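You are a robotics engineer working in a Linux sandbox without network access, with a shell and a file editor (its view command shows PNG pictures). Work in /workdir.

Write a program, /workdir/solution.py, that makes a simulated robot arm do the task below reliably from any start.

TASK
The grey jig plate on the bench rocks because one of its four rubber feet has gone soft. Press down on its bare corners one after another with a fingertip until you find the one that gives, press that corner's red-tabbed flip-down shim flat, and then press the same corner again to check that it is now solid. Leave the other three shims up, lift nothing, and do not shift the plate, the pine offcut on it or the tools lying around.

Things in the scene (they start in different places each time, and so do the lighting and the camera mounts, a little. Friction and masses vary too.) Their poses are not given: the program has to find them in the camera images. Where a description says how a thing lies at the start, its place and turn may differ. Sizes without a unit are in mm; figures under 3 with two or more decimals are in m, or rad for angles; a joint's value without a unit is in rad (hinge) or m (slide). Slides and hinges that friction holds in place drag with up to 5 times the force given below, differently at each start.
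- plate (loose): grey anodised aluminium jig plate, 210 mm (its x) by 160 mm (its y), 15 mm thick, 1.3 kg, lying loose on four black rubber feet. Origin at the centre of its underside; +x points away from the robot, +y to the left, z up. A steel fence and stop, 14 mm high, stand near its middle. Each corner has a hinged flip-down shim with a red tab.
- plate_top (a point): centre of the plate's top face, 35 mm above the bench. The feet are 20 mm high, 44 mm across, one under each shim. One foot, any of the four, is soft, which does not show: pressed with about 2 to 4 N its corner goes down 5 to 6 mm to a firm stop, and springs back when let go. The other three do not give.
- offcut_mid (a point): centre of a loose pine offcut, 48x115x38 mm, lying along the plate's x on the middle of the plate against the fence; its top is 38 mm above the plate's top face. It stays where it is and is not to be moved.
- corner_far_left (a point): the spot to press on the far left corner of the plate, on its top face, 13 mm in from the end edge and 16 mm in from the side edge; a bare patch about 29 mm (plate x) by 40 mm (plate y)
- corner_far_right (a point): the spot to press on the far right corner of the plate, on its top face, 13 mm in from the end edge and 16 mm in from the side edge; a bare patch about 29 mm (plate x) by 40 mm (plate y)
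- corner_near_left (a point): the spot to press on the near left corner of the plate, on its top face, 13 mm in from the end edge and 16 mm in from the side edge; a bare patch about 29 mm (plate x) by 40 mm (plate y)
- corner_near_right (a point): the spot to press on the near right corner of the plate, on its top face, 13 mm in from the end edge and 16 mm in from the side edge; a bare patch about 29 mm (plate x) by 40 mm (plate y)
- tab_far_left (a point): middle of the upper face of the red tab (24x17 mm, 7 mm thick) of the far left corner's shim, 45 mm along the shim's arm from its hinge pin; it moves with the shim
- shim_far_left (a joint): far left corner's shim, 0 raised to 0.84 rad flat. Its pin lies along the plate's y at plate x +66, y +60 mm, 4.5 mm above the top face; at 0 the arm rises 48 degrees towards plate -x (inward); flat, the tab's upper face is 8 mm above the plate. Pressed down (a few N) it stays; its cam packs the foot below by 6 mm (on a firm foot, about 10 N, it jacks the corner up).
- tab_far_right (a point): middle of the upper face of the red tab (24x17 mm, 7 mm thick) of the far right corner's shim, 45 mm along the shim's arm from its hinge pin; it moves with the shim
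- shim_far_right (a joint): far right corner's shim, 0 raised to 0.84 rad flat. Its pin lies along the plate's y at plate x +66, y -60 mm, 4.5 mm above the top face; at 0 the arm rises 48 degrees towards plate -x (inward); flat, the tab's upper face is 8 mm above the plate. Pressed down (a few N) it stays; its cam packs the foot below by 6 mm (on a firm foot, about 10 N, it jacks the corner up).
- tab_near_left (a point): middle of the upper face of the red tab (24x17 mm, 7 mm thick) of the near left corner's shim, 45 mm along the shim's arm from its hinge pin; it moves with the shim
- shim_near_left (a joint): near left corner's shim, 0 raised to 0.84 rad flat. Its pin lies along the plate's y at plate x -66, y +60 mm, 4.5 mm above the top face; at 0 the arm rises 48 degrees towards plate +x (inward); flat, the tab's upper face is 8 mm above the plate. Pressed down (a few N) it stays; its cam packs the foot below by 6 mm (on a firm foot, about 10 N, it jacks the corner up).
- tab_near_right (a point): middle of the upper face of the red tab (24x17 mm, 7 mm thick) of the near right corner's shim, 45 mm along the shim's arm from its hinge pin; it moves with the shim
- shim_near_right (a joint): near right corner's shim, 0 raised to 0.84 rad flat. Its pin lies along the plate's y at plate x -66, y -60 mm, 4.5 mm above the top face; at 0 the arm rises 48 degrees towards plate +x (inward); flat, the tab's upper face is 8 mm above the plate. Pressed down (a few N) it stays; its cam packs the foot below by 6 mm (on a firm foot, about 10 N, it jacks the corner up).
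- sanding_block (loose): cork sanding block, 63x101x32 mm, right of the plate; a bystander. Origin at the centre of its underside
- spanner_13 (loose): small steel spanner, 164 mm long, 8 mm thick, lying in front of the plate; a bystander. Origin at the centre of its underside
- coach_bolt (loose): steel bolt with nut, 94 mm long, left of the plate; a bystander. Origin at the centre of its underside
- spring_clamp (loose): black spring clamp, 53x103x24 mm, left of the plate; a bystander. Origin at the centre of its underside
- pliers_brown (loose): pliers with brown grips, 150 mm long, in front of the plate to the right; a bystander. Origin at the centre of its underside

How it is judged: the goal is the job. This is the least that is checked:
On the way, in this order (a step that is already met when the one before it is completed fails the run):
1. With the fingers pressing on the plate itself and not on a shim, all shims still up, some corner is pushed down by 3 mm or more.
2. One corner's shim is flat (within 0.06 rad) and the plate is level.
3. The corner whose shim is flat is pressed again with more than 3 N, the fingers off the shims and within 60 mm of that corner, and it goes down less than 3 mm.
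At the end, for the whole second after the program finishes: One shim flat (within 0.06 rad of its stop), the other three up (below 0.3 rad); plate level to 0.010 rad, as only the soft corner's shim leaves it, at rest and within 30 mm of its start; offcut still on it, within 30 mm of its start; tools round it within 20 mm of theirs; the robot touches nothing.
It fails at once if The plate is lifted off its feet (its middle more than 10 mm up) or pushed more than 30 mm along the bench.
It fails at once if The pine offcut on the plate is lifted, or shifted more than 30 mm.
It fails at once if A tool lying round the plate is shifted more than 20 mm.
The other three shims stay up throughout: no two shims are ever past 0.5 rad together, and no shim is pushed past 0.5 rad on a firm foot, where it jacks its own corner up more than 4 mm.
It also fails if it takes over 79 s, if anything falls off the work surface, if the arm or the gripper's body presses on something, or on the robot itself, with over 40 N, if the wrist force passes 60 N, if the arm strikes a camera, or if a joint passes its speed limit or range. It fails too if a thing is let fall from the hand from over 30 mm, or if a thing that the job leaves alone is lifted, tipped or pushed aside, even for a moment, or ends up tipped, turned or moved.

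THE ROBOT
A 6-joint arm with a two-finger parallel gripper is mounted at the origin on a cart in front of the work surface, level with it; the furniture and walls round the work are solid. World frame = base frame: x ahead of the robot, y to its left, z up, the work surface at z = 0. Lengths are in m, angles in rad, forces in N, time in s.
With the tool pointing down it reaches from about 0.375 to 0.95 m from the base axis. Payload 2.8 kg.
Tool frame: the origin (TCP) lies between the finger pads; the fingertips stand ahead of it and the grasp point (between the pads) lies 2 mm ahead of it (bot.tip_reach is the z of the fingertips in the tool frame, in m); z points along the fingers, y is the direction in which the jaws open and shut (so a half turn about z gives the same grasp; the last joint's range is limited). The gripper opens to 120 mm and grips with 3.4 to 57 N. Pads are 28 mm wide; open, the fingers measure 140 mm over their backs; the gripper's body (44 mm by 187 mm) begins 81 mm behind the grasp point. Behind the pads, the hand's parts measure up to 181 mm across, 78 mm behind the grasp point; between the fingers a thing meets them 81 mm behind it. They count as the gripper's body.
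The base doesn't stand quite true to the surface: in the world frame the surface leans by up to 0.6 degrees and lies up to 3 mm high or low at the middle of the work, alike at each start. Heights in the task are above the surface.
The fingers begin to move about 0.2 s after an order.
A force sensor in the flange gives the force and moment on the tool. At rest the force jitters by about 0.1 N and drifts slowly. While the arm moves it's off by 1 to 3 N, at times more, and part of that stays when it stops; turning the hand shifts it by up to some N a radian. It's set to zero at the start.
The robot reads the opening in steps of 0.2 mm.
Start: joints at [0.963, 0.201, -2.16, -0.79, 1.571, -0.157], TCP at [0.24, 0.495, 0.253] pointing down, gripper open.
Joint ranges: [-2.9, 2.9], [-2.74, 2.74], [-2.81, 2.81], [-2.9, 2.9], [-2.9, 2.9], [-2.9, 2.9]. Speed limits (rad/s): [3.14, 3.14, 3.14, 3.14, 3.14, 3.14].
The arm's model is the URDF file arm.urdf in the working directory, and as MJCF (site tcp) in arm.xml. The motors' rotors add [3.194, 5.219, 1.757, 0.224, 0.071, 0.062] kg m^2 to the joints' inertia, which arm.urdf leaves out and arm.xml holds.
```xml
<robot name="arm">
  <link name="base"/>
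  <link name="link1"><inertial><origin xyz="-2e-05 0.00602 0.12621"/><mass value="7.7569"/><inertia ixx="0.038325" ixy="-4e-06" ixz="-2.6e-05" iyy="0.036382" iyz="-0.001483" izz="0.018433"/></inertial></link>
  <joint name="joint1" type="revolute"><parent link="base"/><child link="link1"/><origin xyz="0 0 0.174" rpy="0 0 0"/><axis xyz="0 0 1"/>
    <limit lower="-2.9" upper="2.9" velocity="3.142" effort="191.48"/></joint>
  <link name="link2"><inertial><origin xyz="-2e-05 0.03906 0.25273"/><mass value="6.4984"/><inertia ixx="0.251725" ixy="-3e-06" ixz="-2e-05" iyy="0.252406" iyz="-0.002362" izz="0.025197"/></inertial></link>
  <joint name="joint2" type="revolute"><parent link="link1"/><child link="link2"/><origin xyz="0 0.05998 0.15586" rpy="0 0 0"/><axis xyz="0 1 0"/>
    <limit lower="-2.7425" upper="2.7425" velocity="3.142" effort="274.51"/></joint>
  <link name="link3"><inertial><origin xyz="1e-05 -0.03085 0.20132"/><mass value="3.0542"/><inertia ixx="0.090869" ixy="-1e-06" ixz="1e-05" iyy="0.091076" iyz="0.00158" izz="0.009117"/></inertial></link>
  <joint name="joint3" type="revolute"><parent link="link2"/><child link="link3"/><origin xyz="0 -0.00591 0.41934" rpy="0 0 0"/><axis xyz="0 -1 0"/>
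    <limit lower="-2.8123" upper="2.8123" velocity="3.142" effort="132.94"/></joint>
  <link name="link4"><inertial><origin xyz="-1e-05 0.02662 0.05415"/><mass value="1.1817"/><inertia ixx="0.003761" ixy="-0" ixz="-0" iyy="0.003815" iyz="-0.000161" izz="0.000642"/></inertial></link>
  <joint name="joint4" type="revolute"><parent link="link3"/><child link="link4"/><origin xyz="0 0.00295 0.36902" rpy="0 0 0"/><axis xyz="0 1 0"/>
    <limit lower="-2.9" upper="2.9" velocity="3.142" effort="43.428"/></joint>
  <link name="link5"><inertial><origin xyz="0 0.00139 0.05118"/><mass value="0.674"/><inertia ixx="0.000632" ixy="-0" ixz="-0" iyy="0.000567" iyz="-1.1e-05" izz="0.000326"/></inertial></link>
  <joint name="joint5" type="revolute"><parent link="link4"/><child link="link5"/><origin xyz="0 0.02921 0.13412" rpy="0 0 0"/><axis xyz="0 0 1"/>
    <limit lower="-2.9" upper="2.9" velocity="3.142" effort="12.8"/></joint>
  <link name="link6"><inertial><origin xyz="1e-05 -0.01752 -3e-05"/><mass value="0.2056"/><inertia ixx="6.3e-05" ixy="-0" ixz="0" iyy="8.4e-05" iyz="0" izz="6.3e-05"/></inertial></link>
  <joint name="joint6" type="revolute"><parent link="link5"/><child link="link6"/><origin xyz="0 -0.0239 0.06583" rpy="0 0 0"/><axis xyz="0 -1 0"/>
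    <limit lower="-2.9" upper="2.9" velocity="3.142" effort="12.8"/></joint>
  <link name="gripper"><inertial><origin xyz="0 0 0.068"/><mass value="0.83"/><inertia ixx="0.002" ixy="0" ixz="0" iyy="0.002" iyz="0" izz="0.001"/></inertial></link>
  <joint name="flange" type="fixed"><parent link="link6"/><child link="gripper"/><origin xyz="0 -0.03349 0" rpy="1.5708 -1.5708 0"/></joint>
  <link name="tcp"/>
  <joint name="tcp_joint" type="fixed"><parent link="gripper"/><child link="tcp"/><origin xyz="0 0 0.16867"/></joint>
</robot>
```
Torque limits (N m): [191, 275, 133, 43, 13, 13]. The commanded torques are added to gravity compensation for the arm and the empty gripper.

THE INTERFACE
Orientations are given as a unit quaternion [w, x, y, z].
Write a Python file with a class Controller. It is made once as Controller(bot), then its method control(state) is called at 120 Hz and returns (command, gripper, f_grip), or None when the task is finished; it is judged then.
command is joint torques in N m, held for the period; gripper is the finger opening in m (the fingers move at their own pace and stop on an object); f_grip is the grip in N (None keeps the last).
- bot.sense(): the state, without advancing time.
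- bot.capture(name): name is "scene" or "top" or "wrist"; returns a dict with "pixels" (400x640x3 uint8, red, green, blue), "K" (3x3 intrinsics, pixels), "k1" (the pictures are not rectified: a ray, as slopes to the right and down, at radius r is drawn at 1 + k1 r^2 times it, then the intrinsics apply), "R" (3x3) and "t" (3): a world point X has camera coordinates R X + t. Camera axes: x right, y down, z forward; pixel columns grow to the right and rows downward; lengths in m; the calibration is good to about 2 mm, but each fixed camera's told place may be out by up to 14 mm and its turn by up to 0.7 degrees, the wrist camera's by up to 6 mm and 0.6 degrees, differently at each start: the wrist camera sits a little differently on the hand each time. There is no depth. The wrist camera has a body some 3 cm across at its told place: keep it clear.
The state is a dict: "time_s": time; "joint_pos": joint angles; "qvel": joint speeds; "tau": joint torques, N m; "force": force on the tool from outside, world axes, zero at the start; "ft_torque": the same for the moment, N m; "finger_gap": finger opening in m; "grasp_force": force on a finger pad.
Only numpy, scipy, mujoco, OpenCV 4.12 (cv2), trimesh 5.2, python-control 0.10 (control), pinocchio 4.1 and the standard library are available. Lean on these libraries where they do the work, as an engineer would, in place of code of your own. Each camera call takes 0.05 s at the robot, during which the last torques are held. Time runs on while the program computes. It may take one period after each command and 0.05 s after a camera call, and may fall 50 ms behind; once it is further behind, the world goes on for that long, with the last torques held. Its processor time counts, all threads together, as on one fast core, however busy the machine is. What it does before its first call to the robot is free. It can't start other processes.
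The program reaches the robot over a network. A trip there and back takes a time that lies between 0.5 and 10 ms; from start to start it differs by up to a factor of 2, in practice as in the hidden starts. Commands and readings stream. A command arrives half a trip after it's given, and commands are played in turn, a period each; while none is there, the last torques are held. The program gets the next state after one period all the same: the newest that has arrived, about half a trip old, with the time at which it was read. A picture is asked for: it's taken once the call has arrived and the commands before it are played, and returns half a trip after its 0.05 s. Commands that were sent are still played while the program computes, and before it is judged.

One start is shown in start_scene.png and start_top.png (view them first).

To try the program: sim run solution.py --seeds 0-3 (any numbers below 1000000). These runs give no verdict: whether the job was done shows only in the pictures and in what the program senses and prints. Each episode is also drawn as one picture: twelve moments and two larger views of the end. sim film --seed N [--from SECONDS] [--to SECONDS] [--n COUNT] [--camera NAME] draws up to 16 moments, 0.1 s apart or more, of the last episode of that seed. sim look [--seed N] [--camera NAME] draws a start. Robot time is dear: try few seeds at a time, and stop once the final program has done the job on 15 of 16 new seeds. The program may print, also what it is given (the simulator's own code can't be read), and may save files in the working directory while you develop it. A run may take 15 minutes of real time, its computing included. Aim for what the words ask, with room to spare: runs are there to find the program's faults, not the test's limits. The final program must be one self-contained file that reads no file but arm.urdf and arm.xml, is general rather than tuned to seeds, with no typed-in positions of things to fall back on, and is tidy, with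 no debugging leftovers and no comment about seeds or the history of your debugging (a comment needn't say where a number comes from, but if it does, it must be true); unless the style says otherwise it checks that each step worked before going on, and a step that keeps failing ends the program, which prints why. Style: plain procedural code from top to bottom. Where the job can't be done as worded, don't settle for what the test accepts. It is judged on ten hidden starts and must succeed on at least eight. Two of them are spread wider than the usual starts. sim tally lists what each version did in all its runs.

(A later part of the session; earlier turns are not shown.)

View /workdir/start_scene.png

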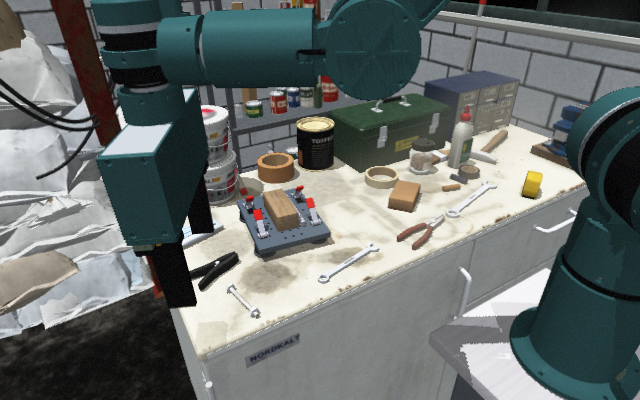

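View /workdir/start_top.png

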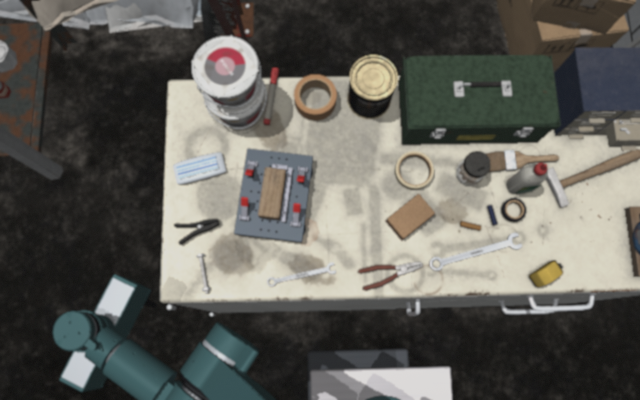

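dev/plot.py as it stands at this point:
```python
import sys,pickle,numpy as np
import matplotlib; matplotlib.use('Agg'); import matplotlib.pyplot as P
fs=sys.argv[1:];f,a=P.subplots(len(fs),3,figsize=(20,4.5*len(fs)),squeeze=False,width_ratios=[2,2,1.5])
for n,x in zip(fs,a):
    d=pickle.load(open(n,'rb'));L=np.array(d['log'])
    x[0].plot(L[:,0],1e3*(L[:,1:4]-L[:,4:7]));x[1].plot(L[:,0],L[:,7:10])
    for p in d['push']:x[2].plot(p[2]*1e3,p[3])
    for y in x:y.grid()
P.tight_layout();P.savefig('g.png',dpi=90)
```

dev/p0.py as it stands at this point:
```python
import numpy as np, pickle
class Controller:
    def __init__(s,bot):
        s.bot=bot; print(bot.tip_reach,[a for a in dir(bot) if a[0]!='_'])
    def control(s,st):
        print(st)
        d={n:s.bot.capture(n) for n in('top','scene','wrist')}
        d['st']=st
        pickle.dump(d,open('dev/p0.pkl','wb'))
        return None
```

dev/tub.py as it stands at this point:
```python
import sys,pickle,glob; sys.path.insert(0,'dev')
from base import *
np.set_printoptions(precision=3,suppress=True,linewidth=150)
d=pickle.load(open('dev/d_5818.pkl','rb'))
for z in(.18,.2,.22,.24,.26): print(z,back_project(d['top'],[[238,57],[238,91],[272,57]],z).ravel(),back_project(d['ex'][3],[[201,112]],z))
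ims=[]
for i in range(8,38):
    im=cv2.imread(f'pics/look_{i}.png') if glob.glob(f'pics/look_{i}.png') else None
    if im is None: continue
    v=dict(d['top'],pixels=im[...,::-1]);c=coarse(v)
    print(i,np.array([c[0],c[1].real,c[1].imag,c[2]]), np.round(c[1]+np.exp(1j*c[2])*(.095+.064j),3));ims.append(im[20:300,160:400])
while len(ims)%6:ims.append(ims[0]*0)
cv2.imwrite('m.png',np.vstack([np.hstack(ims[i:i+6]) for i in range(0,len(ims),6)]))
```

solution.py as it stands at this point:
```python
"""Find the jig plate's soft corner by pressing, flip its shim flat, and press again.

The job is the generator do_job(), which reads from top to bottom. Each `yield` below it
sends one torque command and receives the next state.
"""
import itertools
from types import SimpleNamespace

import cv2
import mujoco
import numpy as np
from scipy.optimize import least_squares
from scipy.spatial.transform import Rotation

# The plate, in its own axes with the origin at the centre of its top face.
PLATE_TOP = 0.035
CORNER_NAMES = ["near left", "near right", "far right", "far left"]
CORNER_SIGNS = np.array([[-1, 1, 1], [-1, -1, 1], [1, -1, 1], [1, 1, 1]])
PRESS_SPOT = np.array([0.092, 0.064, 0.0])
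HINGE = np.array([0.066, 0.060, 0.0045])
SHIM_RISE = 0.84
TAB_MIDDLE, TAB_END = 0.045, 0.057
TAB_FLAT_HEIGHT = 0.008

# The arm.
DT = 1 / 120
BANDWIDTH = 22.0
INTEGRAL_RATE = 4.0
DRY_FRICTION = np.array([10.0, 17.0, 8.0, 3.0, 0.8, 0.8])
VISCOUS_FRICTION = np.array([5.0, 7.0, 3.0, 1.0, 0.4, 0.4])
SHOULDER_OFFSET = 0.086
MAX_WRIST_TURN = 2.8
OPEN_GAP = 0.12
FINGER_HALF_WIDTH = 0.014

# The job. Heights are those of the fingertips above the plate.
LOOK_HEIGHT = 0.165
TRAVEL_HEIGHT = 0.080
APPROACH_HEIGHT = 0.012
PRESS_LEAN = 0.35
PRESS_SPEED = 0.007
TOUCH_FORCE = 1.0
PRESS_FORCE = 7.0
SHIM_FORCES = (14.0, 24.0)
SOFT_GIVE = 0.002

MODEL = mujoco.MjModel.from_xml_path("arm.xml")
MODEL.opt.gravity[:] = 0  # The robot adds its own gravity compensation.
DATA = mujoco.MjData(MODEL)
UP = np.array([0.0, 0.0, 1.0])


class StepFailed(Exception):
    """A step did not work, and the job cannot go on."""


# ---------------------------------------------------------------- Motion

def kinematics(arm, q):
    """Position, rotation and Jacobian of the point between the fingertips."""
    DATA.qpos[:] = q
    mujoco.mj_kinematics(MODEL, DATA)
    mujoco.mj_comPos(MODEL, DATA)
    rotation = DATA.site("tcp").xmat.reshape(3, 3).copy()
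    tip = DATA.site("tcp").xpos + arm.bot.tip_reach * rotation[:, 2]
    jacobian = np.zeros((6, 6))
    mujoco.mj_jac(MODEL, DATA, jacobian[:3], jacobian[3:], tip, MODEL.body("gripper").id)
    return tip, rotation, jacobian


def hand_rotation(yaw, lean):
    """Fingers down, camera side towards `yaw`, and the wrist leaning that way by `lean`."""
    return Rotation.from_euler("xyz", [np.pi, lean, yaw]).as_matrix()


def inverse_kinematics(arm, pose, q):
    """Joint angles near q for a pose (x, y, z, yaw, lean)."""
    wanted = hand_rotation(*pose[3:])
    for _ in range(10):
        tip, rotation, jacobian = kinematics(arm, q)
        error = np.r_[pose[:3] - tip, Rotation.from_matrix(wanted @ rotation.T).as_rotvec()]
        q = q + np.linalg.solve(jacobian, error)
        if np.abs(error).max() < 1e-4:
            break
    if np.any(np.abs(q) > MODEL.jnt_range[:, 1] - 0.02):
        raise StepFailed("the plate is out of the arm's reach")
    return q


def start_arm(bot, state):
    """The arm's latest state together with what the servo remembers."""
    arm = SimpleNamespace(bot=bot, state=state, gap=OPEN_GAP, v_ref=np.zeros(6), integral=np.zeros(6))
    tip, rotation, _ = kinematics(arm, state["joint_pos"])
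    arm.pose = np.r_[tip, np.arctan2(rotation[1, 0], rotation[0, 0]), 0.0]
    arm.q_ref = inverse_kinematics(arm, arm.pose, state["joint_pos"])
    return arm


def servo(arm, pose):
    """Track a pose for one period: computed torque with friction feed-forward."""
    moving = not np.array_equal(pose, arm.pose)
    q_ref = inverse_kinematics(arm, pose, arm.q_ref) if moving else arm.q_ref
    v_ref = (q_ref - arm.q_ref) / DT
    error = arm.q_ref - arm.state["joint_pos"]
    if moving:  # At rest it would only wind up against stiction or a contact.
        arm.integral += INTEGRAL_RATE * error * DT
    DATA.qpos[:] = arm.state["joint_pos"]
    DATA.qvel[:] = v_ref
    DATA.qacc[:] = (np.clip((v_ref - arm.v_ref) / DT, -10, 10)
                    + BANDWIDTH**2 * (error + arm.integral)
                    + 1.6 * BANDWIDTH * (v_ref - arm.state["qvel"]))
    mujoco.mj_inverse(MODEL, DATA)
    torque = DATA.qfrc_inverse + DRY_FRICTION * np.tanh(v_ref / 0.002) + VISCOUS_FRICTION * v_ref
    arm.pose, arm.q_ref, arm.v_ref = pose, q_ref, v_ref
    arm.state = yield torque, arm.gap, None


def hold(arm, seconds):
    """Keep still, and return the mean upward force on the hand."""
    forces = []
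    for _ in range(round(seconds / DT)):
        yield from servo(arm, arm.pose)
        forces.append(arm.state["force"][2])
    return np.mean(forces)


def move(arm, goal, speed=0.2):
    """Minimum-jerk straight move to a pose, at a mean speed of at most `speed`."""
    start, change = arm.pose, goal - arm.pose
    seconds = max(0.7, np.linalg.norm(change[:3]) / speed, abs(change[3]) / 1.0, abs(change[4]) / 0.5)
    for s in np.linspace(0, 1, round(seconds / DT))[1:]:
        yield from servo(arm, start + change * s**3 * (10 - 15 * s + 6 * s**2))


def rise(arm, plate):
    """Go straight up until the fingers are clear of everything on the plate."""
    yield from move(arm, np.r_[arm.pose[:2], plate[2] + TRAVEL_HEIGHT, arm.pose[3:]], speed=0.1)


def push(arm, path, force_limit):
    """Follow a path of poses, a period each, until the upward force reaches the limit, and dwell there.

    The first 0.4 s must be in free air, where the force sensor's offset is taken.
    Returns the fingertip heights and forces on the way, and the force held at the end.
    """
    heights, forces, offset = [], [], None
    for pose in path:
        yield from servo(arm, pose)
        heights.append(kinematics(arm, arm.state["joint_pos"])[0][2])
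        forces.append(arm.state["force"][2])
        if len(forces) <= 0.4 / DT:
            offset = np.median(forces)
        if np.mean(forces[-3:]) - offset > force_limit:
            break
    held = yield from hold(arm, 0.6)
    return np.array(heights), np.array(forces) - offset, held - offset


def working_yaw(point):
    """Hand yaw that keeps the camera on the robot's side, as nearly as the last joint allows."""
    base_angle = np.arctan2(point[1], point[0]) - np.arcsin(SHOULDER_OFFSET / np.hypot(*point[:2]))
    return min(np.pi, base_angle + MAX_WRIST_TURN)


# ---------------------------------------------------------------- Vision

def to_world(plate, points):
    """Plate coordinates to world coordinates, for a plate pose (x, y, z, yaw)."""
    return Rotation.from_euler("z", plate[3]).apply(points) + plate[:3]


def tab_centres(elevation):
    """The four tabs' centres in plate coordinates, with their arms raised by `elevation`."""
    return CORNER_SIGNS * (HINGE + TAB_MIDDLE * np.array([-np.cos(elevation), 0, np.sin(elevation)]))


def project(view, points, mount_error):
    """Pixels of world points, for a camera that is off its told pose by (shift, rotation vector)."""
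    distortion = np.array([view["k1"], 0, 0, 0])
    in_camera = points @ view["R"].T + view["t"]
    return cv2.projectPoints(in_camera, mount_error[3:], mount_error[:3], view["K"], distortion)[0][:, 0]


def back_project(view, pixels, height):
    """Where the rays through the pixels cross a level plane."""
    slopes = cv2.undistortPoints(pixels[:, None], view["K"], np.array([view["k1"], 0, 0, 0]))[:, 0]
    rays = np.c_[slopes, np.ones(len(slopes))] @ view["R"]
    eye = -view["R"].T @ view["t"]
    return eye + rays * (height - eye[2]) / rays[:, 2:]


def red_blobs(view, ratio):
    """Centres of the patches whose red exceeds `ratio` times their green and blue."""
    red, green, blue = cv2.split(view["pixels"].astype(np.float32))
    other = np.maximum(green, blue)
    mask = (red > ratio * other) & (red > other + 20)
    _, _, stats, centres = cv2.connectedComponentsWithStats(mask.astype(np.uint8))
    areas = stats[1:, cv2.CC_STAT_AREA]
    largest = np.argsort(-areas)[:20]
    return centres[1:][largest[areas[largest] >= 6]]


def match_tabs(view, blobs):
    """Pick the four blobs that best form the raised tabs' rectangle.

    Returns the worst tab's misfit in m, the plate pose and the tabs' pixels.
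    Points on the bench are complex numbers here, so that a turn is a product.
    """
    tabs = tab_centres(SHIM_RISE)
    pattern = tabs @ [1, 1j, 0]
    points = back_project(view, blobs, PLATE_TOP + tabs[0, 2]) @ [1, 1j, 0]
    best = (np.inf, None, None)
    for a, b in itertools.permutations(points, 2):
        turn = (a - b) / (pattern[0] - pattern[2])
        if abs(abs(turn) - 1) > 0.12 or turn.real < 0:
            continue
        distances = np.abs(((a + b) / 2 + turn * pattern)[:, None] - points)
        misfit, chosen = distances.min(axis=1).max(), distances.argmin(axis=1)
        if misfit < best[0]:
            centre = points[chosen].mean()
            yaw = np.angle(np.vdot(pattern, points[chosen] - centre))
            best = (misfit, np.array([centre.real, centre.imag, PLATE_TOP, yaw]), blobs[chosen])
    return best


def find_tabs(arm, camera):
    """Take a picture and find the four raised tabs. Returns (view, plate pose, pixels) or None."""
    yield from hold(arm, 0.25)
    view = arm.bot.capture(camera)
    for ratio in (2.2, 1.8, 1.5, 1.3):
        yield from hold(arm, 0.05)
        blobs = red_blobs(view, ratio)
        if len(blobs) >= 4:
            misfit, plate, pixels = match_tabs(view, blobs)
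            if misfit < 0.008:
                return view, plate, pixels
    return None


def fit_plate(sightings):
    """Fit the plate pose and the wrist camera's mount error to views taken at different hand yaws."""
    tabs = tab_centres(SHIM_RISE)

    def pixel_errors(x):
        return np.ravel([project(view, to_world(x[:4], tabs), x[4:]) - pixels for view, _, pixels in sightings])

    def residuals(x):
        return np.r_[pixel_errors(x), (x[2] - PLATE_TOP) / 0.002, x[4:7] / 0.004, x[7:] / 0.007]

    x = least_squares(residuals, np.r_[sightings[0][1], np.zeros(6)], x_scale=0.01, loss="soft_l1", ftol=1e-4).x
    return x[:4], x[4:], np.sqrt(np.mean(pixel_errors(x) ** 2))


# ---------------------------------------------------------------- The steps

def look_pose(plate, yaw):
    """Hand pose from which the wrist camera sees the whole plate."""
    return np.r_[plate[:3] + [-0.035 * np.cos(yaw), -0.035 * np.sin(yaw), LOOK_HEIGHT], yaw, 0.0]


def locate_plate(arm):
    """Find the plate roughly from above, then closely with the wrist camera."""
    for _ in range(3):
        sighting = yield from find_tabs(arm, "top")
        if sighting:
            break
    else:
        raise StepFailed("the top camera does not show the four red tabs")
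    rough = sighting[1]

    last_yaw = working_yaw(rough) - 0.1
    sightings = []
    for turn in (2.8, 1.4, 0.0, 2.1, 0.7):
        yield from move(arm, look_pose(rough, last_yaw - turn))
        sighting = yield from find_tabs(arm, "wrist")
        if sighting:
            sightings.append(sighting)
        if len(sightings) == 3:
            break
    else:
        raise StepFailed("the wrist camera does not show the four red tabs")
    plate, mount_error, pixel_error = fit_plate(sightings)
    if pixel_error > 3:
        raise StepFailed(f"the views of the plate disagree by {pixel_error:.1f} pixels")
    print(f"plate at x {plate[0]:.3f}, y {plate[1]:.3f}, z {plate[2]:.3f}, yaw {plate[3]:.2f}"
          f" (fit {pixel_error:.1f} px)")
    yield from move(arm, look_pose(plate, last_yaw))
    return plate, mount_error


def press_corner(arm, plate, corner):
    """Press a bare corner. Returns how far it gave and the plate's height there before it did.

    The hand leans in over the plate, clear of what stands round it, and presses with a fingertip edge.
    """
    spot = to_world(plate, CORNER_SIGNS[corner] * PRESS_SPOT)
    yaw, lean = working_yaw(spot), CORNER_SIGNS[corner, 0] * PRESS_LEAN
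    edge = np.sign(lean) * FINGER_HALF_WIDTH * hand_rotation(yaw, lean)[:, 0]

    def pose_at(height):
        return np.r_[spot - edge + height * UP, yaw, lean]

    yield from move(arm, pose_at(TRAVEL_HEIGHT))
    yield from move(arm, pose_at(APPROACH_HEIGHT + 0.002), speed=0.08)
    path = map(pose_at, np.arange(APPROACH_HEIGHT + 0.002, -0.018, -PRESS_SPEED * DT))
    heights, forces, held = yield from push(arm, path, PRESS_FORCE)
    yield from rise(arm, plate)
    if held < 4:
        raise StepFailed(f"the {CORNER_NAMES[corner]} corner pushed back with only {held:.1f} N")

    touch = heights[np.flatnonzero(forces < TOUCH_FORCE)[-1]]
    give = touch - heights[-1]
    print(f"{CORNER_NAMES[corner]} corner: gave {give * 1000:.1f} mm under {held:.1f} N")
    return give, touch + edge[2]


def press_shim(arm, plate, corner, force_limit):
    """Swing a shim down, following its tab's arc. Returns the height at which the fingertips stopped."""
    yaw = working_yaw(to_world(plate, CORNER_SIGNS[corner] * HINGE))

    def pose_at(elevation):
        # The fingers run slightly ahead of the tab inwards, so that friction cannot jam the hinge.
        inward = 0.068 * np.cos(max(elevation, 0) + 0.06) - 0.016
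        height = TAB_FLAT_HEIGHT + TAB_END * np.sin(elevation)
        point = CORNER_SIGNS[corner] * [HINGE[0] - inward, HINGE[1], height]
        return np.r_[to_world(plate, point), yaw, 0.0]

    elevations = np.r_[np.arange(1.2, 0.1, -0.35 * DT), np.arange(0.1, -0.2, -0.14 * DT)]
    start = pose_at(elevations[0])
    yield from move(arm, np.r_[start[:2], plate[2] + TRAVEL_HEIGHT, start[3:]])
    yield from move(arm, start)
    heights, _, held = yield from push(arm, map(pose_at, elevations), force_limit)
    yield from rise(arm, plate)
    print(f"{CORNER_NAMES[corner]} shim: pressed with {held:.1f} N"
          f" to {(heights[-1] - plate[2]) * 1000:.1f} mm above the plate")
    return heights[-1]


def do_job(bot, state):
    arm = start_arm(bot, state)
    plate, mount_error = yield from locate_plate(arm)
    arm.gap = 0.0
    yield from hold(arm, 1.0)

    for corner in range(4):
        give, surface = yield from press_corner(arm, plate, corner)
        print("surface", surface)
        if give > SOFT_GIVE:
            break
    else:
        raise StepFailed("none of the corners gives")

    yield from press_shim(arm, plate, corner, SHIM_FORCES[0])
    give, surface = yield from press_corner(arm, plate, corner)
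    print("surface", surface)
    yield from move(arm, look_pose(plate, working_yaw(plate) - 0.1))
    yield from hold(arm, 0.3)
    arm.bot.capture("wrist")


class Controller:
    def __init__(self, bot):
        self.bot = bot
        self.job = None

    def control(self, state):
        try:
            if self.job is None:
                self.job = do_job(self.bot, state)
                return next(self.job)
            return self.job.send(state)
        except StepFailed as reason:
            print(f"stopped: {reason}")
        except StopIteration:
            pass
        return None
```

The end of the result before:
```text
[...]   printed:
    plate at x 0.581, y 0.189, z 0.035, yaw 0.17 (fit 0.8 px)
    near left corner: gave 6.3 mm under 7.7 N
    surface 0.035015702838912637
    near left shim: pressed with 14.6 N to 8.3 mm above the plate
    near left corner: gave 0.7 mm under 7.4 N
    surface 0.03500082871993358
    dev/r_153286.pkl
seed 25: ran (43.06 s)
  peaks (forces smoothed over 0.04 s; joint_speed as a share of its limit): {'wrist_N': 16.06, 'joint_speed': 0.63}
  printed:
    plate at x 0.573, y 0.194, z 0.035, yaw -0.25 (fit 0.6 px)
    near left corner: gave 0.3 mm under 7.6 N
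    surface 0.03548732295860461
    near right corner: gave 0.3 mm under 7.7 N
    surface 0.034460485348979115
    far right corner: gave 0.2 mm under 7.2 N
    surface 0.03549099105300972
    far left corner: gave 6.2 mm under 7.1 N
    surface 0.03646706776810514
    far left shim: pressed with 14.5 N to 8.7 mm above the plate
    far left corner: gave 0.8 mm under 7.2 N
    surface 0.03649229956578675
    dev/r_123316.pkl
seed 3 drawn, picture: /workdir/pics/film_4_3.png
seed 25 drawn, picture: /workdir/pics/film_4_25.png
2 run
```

```bash
cd /workdir; python3 dev/plot.py dev/r_153286.pkl dev/r_123316.pkl; sim film --seed 25 --from 26 --to 41 --n 12 --camera scene
```

View /workdir/g.png

View /workdir/pics/film_4_25.png

```text
picture: /workdir/pics/part_0_25.png
```

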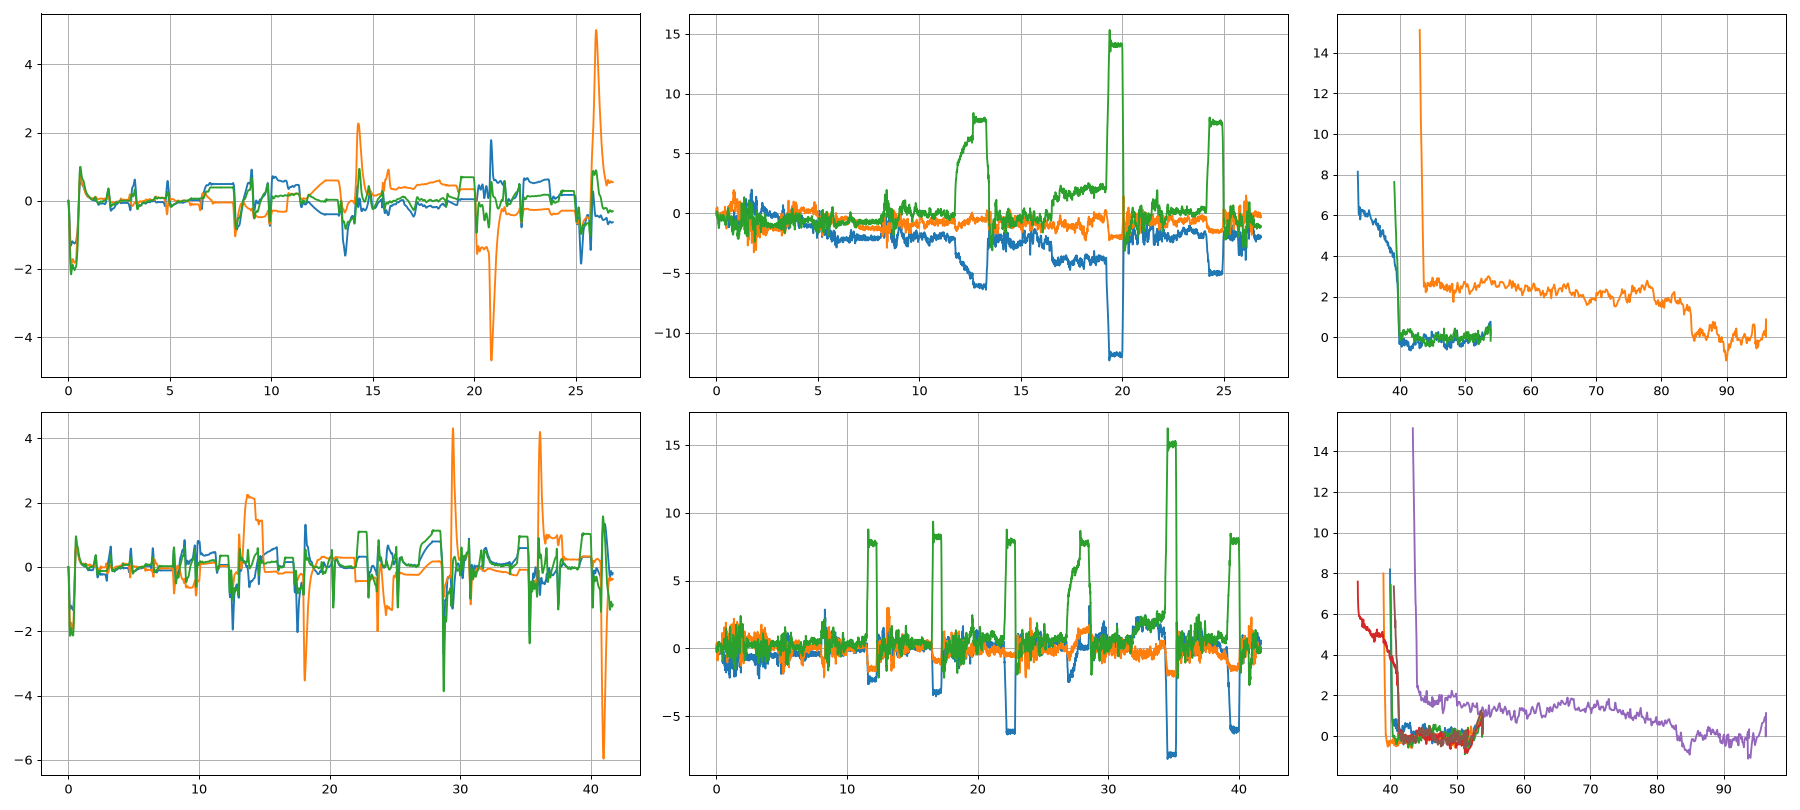

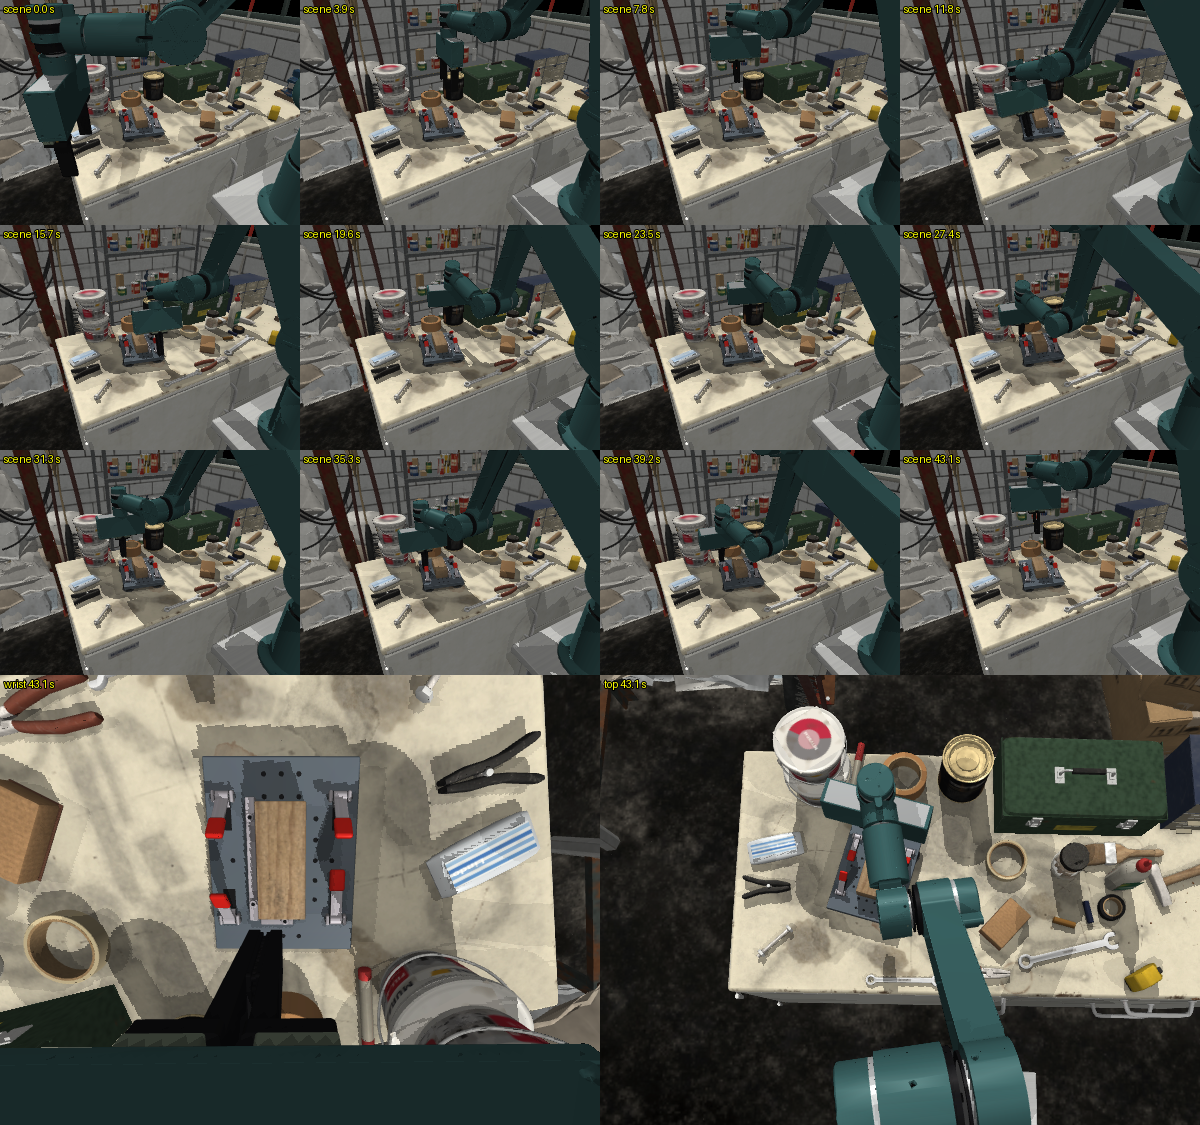

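```bash
cd /workdir; python3 - <<'E'
s=open('solution.py').read()
def rep(a,b):
    global s
    assert s.count(a)==1,a
    s=s.replace(a,b)
rep('APPROACH_HEIGHT = 0.012','APPROACH_HEIGHT = 0.014')
s=s.replace('APPROACH_HEIGHT + 0.002','APPROACH_HEIGHT')
rep('''TOUCH_FORCE = 1.0
PRESS_FORCE = 7.0
SHIM_FORCES = (14.0, 24.0)
SOFT_GIVE = 0.002
''','''TOUCH_FORCE = 1.4
PRESS_FORCE = 8.0
SHIM_FORCES = (10.0, 18.0)
FIRM_GIVE = 0.002
SOFT_GIVE = 0.0035
FLAT_TOLERANCE = 0.002
''')
rep('''# ---------------------------------------------------------------- Vision
''','''# ---------------------------------------------------------------- Vision
''')
rep('''OPEN_GAP = 0.12
''','''OPEN_GAP = 0.12
''')
rep('''MODEL = mujoco''','''# Thresholds on how red a tab is, tried from the strictest to the most lenient.
RED_RATIOS = (2.2, 1.8, 1.5, 1.3)

MODEL = mujoco''')
rep("for ratio in (2.2, 1.8, 1.5, 1.3):","for ratio in RED_RATIOS:")
rep('''    yield from move(arm, look_pose(plate, last_yaw))
    return plate, mount_error

''','''    if arm.pose[3] < last_yaw - 0.1:  # Finish turning up here, where the hand has room.
        yield from move(arm, look_pose(plate, last_yaw))
    return plate, mount_error


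def close_fingers(arm):
    """Shut the fingers, so that they press as one."""
    arm.gap = 0.0
    for _ in range(30):
        yield from hold(arm, 0.1)
        if arm.state["finger_gap"] < 0.002:
            return
    raise StepFailed("the fingers do not close")

''')
rep('"""Press a bare corner. Returns how far it gave and the plate\'s height there before it did.','"""Press a bare corner. Returns how far it gave, the force held and the height of first touch.')
rep('''    if held < 4:
        raise StepFailed(f"the {CORNER_NAMES[corner]} corner pushed back with only {held:.1f} N")

''','\n')
rep('''    return give, touch + edge[2]

''','''    return give, held, touch + edge[2]


def test_corner(arm, plate, corner):
    """Press a corner until the answer is clear. Returns whether it is soft, and its height at rest."""
    for _ in range(3):
        give, held, surface = yield from press_corner(arm, plate, corner)
        on_plate = held > PRESS_FORCE / 2 and abs(surface - plate[2]) < 0.007
        if on_plate and not FIRM_GIVE < give < SOFT_GIVE:
            return give >= SOFT_GIVE, surface
    raise StepFailed(f"pressing the {CORNER_NAMES[corner]} corner gives no clear answer")

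''')
a=s.index('def do_job');b=s.index('class Controller')
s=s[:a]+'''def check_tabs(arm, plate, mount_error, corner):
    """Draw back, and see that this corner's tab lies flat and the others stand where they stood."""
    tabs = tab_centres(SHIM_RISE)
    tabs[corner] = tab_centres(0.0)[corner]
    for turn in (0.1, 0.8):
        yield from move(arm, look_pose(plate, arm.pose[3]))
        yield from move(arm, look_pose(plate, working_yaw(plate) - turn))
        yield from hold(arm, 0.25)
        view = arm.bot.capture("wrist")
        expected = project(view, to_world(plate, tabs), mount_error)
        blobs = np.vstack([red_blobs(view, ratio) for ratio in RED_RATIOS])
        misfit = np.linalg.norm(expected[:, None] - blobs, axis=2).min(axis=1, initial=np.inf).max()
        yield from hold(arm, 0.25)
        if misfit < 6:
            print(f"one tab is flat and three are up, all within {misfit:.1f} px of their places")
            return
    raise StepFailed(f"a tab is {misfit:.0f} pixels from where it should be")


def do_job(bot, state):
    arm = start_arm(bot, state)
    plate, mount_error = yield from locate_plate(arm)
    yield from close_fingers(arm)

    for corner in range(4):
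        soft, surface = yield from test_corner(arm, plate, corner)
        if soft:
            break
    else:
        raise StepFailed("none of the corners gives")

    for force_limit in SHIM_FORCES:
        tab_height = yield from press_shim(arm, plate, corner, force_limit)
        if tab_height > surface + TAB_FLAT_HEIGHT + FLAT_TOLERANCE:
            continue
        soft, _ = yield from test_corner(arm, plate, corner)
        if not soft:
            break
    else:
        raise StepFailed(f"the {CORNER_NAMES[corner]} shim does not lie flat and firm up its corner")

    yield from check_tabs(arm, plate, mount_error, corner)
    print(f"done: the {CORNER_NAMES[corner]} corner is shimmed and solid")


'''+s[b:]
rep('''        yield from move(arm, look_pose(plate, arm.pose[3]))
''','')
open('solution.py','w').write(s)
E
cat > dev/sweep.py <<'E'
import sys,pickle,itertools; sys.path.insert(0,'.')
import solution as S, numpy as np, cv2
from types import SimpleNamespace as N
np.set_printoptions(precision=2,suppress=True)
d=pickle.load(open('dev/p0.pkl','rb'))
for n in('top','scene'):
  for r in S.RED_RATIOS: print(n,r,S.match_tabs(d[n],S.red_blobs(d[n],r))[:2])
for i in [1,2,3,4,5,6]+list(range(8,38)):
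    v=dict(d['top'],pixels=cv2.imread(f'pics/look_{i}.png')[...,::-1].copy())
    print(i,[round(1e3*S.match_tabs(v,b)[0],1) if len(b:=S.red_blobs(v,r))>3 else None for r in S.RED_RATIOS],end='; ')
print()
S.DT=1/12
bot=N(tip_reach=.014);allq=[];allv=[]
def servo(arm,pose):
    q=S.inverse_kinematics(arm,pose,arm.q_ref);allq.append(q);allv.append(abs(q-arm.q_ref)/S.DT);arm.q_ref=q;arm.pose=pose
    arm.state=dict(joint_pos=q,force=np.array([0,0,20.*(pose[2]<.034)]));yield
S.servo=servo;S.print=lambda *a:None
for x,y,w in itertools.product((.42,.46,.54,.63),(0,.15,.36),(-.7,0,.7)):
    p=np.array([x,y,.035,w]);a=S.start_arm(bot,d['st']);n=len(allq)
    try:
        for t in(2.8,1.4,0):list(S.move(a,S.look_pose(p,S.working_yaw(p)-.1-t)))
        for c in range(4):
            list(S.press_corner(a,p,c));list(S.press_shim(a,p,c,10));list(S.press_corner(a,p,c))
            k=(a.pose,a.q_ref);list(S.move(a,S.look_pose(p,S.working_yaw(p)-.1)));a.pose,a.q_ref=k
    except S.StepFailed as e: print('FAIL',p,a.q_ref,a.pose)
    print(p,np.abs(allq[n:]).max(0),np.max(allv[n:]).round(2))
E
python3 dev/sweep.py
```

```text
top 2.2 (np.float64(0.0036506770181500506), array([0.53, 0.23, 0.04, 0.25]))
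top 1.8 (np.float64(0.0029048187736728996), array([0.53, 0.23, 0.04, 0.25]))
top 1.5 (np.float64(0.003057748618323299), array([0.53, 0.23, 0.04, 0.25]))
top 1.3 (np.float64(0.0025357402393524292), array([0.53, 0.23, 0.04, 0.25]))
scene 2.2 (np.float64(0.0019334174252987623), array([0.54, 0.21, 0.04, 0.23]))
scene 1.8 (np.float64(0.0021607546654045444), array([0.54, 0.21, 0.04, 0.24]))
scene 1.5 (np.float64(0.002842762523162039), array([0.54, 0.21, 0.04, 0.23]))
scene 1.3 (np.float64(0.06751191344977855), array([0.61, 0.29, 0.04, 1.65]))
1 [np.float64(3.7), np.float64(2.9), np.float64(3.1), np.float64(2.5)]; 2 [np.float64(2.8), np.float64(2.8), np.float64(2.3), np.float64(2.6)]; 3 [np.float64(3.6), np.float64(3.8), np.float64(3.8), np.float64(3.0)]; 4 [np.float64(3.5), np.float64(3.0), np.float64(4.0), np.float64(3.1)]; 5 [np.float64(3.0), np.float64(2.8), np.float64(2.9), np.float64(2.5)]; 6 [np.float64(4.1), np.float64(3.8), np.float64(3.6), np.float64(3.6)]; 8 [np.float64(3.0), np.float64(3.0), np.float64(2.6), np.float64(2.3)]; 9 [np.float64(3.9), np.float64(3.0), np.float64(3.5), np.float64(2.8)]; 10 [np.float64(3.7), np.float64(4.3), np.float64(3.2), np.float64(3.3)]; 11 [np.float64(3.5), np.float64(3.5), np.float64(3.3), np.float64(3.0)]; 12 [np.float64(3.3), np.float64(3.3), np.float64(2.9), np.float64(2.7)]; 13 [np.float64(3.3), np.float64(3.5), np.float64(3.8), np.float64(3.2)]; 14 [np.float64(3.9), np.float64(3.0), np.float64(3.2), np.float64(2.9)]; 15 [np.float64(3.4), np.float64(2.9), np.float64(2.8), np.float64(2.5)]; 16 [np.float64(3.5), np.float64(3.8), np.float64(3.4), np.float64(3.4)]; 17 [np.float64(4.9), np.float64(4.1), np.float64(4.1), np.float64(3.7)]; 18 [np.float64(3.0), np.float64(2.6), np.float64(2.5), np.float64(2.7)]; 19 [np.float64(67.4), np.float64(3.4), np.float64(3.1), np.float64(2.4)]; 20 [np.float64(3.9), np.float64(4.1), np.float64(3.6), np.float64(3.5)]; 21 [np.float64(4.3), np.float64(3.6), np.float64(3.5), np.float64(3.5)]; 22 [np.float64(4.0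), np.float64(4.1), np.float64(3.4), np.float64(3.3)]; 23 [np.float64(5.0), np.float64(4.5), np.float64(3.6), np.float64(3.4)]; 24 [np.float64(4.0), np.float64(3.3), np.float64(3.6), np.float64(2.9)]; 25 [np.float64(3.4), np.float64(3.5), np.float64(3.3), np.float64(2.6)]; 26 [np.float64(3.6), np.float64(2.9), np.float64(3.7), np.float64(3.6)]; 27 [np.float64(3.0), np.float64(3.3), np.float64(2.8), np.float64(2.5)]; 28 [np.float64(4.1), np.float64(4.5), np.float64(3.5), np.float64(3.3)]; 29 [np.float64(3.6), np.float64(3.1), np.float64(3.4), np.float64(3.4)]; 30 [np.float64(2.0), np.float64(2.2), np.float64(1.7), np.float64(1.1)]; 31 [np.float64(3.3), np.float64(3.0), np.float64(3.5), np.float64(2.9)]; 32 [np.float64(3.9), np.float64(2.9), np.float64(2.1), np.float64(2.5)]; 33 [None, np.float64(4.0), np.float64(3.8), np.float64(3.3)]; 34 [np.float64(3.0), np.float64(3.4), np.float64(2.7), np.float64(2.8)]; 35 [np.float64(2.6), np.float64(2.9), np.float64(2.7), np.float64(2.4)]; 36 [np.float64(4.2), np.float64(4.3), np.float64(3.6), np.float64(3.5)]; 37 [np.float64(2.9), np.float64(3.0), np.float64(2.8), np.float64(2.6)]; 
FAIL [ 0.42  0.    0.04 -0.7 ] [-0.31  0.05 -2.68 -0.82  1.67 -2.88] [ 0.3   0.02  0.12  2.56 -0.35]
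[ 0.42  0.    0.04 -0.7 ] [0.96 0.74 2.68 1.68 1.67 2.88] 2.08
FAIL [0.42 0.   0.04 0.  ] [-0.19  0.11 -2.63 -0.83  1.67 -2.88] [ 0.32  0.05  0.12  2.68 -0.35]
[0.42 0.   0.04 0.  ] [0.96 0.77 2.77 1.82 1.67 2.88] 2.25
FAIL [0.42 0.   0.04 0.7 ] [-0.38  0.04 -2.68 -0.82  1.66 -2.88] [ 0.3  -0.    0.12  2.48 -0.35]
[0.42 0.   0.04 0.7 ] [0.96 0.2  2.68 0.99 1.66 2.88] 2.08
FAIL [ 0.42  0.15  0.04 -0.7 ] [ 0.26  0.62 -2.42 -1.47  1.57 -2.88] [0.44 0.21 0.06 3.14 0.  ]
[ 0.42  0.15  0.04 -0.7 ] [0.96 0.62 2.56 1.47 1.69 2.88] 2.07
[0.42 0.15 0.04 0.  ] [0.96 1.01 2.75 2.15 1.67 2.88] 3.15
FAIL [0.42 0.15 0.04 0.7 ] [ 0.1   0.13 -2.6  -0.83  1.67 -2.88] [ 0.3   0.14  0.12  2.96 -0.35]
[0.42 0.15 0.04 0.7 ] [0.96 0.77 2.76 1.8  1.67 2.88] 2.22
[ 0.42  0.36  0.04 -0.7 ] [0.96 1.02 2.48 2.17 1.78 2.77] 3.37
[0.42 0.36 0.04 0.  ] [0.96 0.98 2.48 1.92 1.79 2.74] 2.76
[0.42 0.36 0.04 0.7 ] [0.96 0.98 2.41 1.75 1.76 2.82] 2.24
[ 0.46  0.    0.04 -0.7 ] [0.96 1.03 2.74 2.21 1.67 2.87] 3.34
[0.46 0.   0.04 0.  ] [0.96 0.99 2.66 2.04 1.67 2.88] 2.84
[0.46 0.   0.04 0.7 ] [0.96 1.03 2.74 2.21 1.67 2.88] 2.87
FAIL [ 0.46  0.15  0.04 -0.7 ] [ 0.24  0.66 -2.31 -1.4   1.57 -2.88] [0.49 0.21 0.06 3.12 0.  ]
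[ 0.46  0.15  0.04 -0.7 ] [0.96 0.66 2.47 1.4  1.68 2.88] 2.06
[0.46 0.15 0.04 0.  ] [0.96 0.99 2.65 2.03 1.67 2.87] 2.87
[0.46 0.15 0.04 0.7 ] [0.96 0.99 2.65 2.04 1.67 2.88] 2.58
[ 0.46  0.36  0.04 -0.7 ] [0.96 0.99 2.38 2.05 1.77 2.77] 3.19
[0.46 0.36 0.04 0.  ] [0.96 1.   2.39 1.84 1.77 2.77] 2.63
[0.46 0.36 0.04 0.7 ] [0.96 0.99 2.32 1.67 1.75 2.85] 2.16
[ 0.54  0.    0.04 -0.7 ] [0.96 0.99 2.52 1.97 1.67 2.87] 2.85
[0.54 0.   0.04 0.  ] [0.96 0.98 2.46 1.82 1.67 2.87] 2.44
[0.54 0.   0.04 0.7 ] [0.96 0.99 2.52 1.97 1.67 2.87] 2.43
[ 0.54  0.15  0.04 -0.7 ] [0.96 0.99 2.46 1.99 1.67 2.88] 2.98
[0.54 0.15 0.04 0.  ] [0.96 0.99 2.43 1.81 1.67 2.86] 2.49
[0.54 0.15 0.04 0.7 ] [0.96 0.99 2.45 1.84 1.67 2.87] 2.25
[ 0.54  0.36  0.04 -0.7 ] [0.96 1.04 2.18 1.85 1.75 2.79] 2.91
[0.54 0.36 0.04 0.  ] [0.96 1.05 2.21 1.66 1.75 2.8 ] 2.41
[0.54 0.36 0.04 0.7 ] [0.96 1.04 2.18 1.52 1.73 2.85] 2.04
[ 0.63  0.    0.04 -0.7 ] [0.96 1.04 2.36 1.73 1.68 2.86] 2.54
[0.63 0.   0.04 0.  ] [0.96 1.03 2.36 1.6  1.67 2.86] 2.15
[0.63 0.   0.04 0.7 ] [0.96 1.04 2.36 1.73 1.67 2.86] 2.16
[ 0.63  0.15  0.04 -0.7 ] [0.96 1.05 2.26 1.75 1.68 2.86] 2.66
[0.63 0.15 0.04 0.  ] [0.96 1.05 2.26 1.59 1.67 2.86] 2.22
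[0.63 0.15 0.04 0.7 ] [0.96 1.05 2.26 1.64 1.67 2.86] 2.03
[ 0.63  0.36  0.04 -0.7 ] [0.96 1.12 2.18 1.64 1.74 2.79] 2.71
[0.63 0.36 0.04 0.  ] [0.96 1.14 2.18 1.46 1.73 2.83] 2.22
[0.63 0.36 0.04 0.7 ] [0.96 1.13 2.18 1.35 1.71 2.85] 2.02
```

```bash
cd /workdir; python3 - <<'E'
s=open('solution.py').read()
def rep(a,b):
    global s
    assert s.count(a)==1,a
    s=s.replace(a,b)
rep('''SHOULDER_OFFSET = 0.086
MAX_WRIST_TURN = 2.8
''','')
rep('''    base_angle = np.arctan2(point[1], point[0]) - np.arcsin(SHOULDER_OFFSET / np.hypot(*point[:2]))
    return min(np.pi, base_angle + MAX_WRIST_TURN)
''','''    turn_from_radial = np.interp(np.hypot(*point[:2]), (0.35, 0.70), (2.35, 2.66))
    return min(np.pi, np.arctan2(point[1], point[0]) + turn_from_radial)
''')
rep("abs(change[4]) / 0.5)","abs(change[4]) / 0.3)")
rep('''    yaw, lean = working_yaw(spot), CORNER_SIGNS[corner, 0] * PRESS_LEAN
''','''    yaw, lean = working_yaw(spot), -PRESS_LEAN
    if CORNER_SIGNS[corner, 0] > 0:  # Leaning back folds the elbow, so do less of it close to the base.
        lean = np.interp(spot[0], (0.52, 0.62), (0.12, PRESS_LEAN))
''')
rep('''    for _ in range(3):
        sighting = yield from find_tabs(arm, "top")
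''','''    for camera in ("top", "top", "scene"):
        sighting = yield from find_tabs(arm, camera)
''')
rep("the top camera does not show","the fixed cameras do not show")
open('solution.py','w').write(s)
E
python3 dev/sweep.py | tail -n +10
```

```text
FAIL [ 0.42  0.    0.04 -0.7 ] [-0.32  0.14 -2.77 -1.16  1.66 -2.69] [ 0.31  0.01  0.12  2.36 -0.2 ]
[ 0.42  0.    0.04 -0.7 ] [0.96 0.74 2.77 1.68 1.72 2.75] 2.1
[0.42 0.   0.04 0.  ] [0.96 0.81 2.77 1.82 1.72 2.73] 2.1
FAIL [0.42 0.   0.04 0.7 ] [-0.34  0.14 -2.77 -1.16  1.66 -2.68] [ 0.31  0.    0.12  2.34 -0.2 ]
[0.42 0.   0.04 0.7 ] [0.96 0.55 2.77 1.41 1.71 2.75] 2.1
[ 0.42  0.15  0.04 -0.7 ] [0.96 0.83 2.77 1.92 1.72 2.73] 2.09
[0.42 0.15 0.04 0.  ] [0.96 0.81 2.75 1.8  1.72 2.72] 2.09
[0.42 0.15 0.04 0.7 ] [0.96 0.83 2.76 1.8  1.72 2.73] 2.09
[ 0.42  0.36  0.04 -0.7 ] [0.96 0.87 2.43 1.69 1.78 2.69] 2.06
[0.42 0.36 0.04 0.  ] [0.96 0.88 2.48 1.53 1.79 2.7 ] 2.06
[0.42 0.36 0.04 0.7 ] [0.96 0.88 2.41 1.43 1.76 2.73] 2.06
[ 0.46  0.    0.04 -0.7 ] [0.96 0.89 2.74 1.81 1.72 2.72] 2.08
[0.46 0.   0.04 0.  ] [0.96 0.86 2.66 1.72 1.72 2.72] 2.08
[0.46 0.   0.04 0.7 ] [0.96 0.89 2.74 1.81 1.72 2.76] 2.08
[ 0.46  0.15  0.04 -0.7 ] [0.96 0.9  2.67 1.76 1.72 2.74] 2.07
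[0.46 0.15 0.04 0.  ] [0.96 0.87 2.65 1.72 1.72 2.72] 2.07
[0.46 0.15 0.04 0.7 ] [0.96 0.9  2.65 1.71 1.72 2.75] 2.07
[ 0.46  0.36  0.04 -0.7 ] [0.96 0.93 2.35 1.6  1.77 2.7 ] 2.05
[0.46 0.36 0.04 0.  ] [0.96 0.93 2.39 1.55 1.77 2.73] 2.05
[0.46 0.36 0.04 0.7 ] [0.96 0.94 2.32 1.49 1.75 2.74] 2.05
[ 0.54  0.    0.04 -0.7 ] [0.96 0.98 2.52 1.76 1.72 2.75] 2.06
[0.54 0.   0.04 0.  ] [0.96 0.98 2.45 1.8  1.72 2.74] 2.06
[0.54 0.   0.04 0.7 ] [0.96 0.98 2.52 1.76 1.72 2.8 ] 2.06
[ 0.54  0.15  0.04 -0.7 ] [0.96 0.99 2.46 1.76 1.72 2.77] 2.05
[0.54 0.15 0.04 0.  ] [0.96 0.99 2.43 1.79 1.72 2.74] 2.05
[0.54 0.15 0.04 0.7 ] [0.96 0.99 2.45 1.72 1.72 2.8 ] 2.05
[ 0.54  0.36  0.04 -0.7 ] [0.96 1.04 2.18 1.63 1.75 2.75] 2.04
[0.54 0.36 0.04 0.  ] [0.96 1.05 2.21 1.66 1.75 2.77] 2.04
[0.54 0.36 0.04 0.7 ] [0.96 1.04 2.18 1.52 1.73 2.77] 2.04
[ 0.63  0.    0.04 -0.7 ] [0.96 1.04 2.36 1.72 1.71 2.79] 2.04
[0.63 0.   0.04 0.  ] [0.96 1.03 2.36 1.59 1.71 2.8 ] 2.04
[0.63 0.   0.04 0.7 ] [0.96 1.04 2.36 1.72 1.71 2.84] 2.04
[ 0.63  0.15  0.04 -0.7 ] [0.96 1.05 2.26 1.74 1.71 2.82] 2.03
[0.63 0.15 0.04 0.  ] [0.96 1.05 2.26 1.59 1.71 2.78] 2.03
[0.63 0.15 0.04 0.7 ] [0.96 1.05 2.26 1.63 1.71 2.82] 2.03
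[ 0.63  0.36  0.04 -0.7 ] [0.96 1.12 2.18 1.64 1.74 2.78] 2.02
[0.63 0.36 0.04 0.  ] [0.96 1.14 2.18 1.46 1.73 2.79] 2.02
[0.63 0.36 0.04 0.7 ] [0.96 1.13 2.18 1.35 1.71 2.81] 2.02
```

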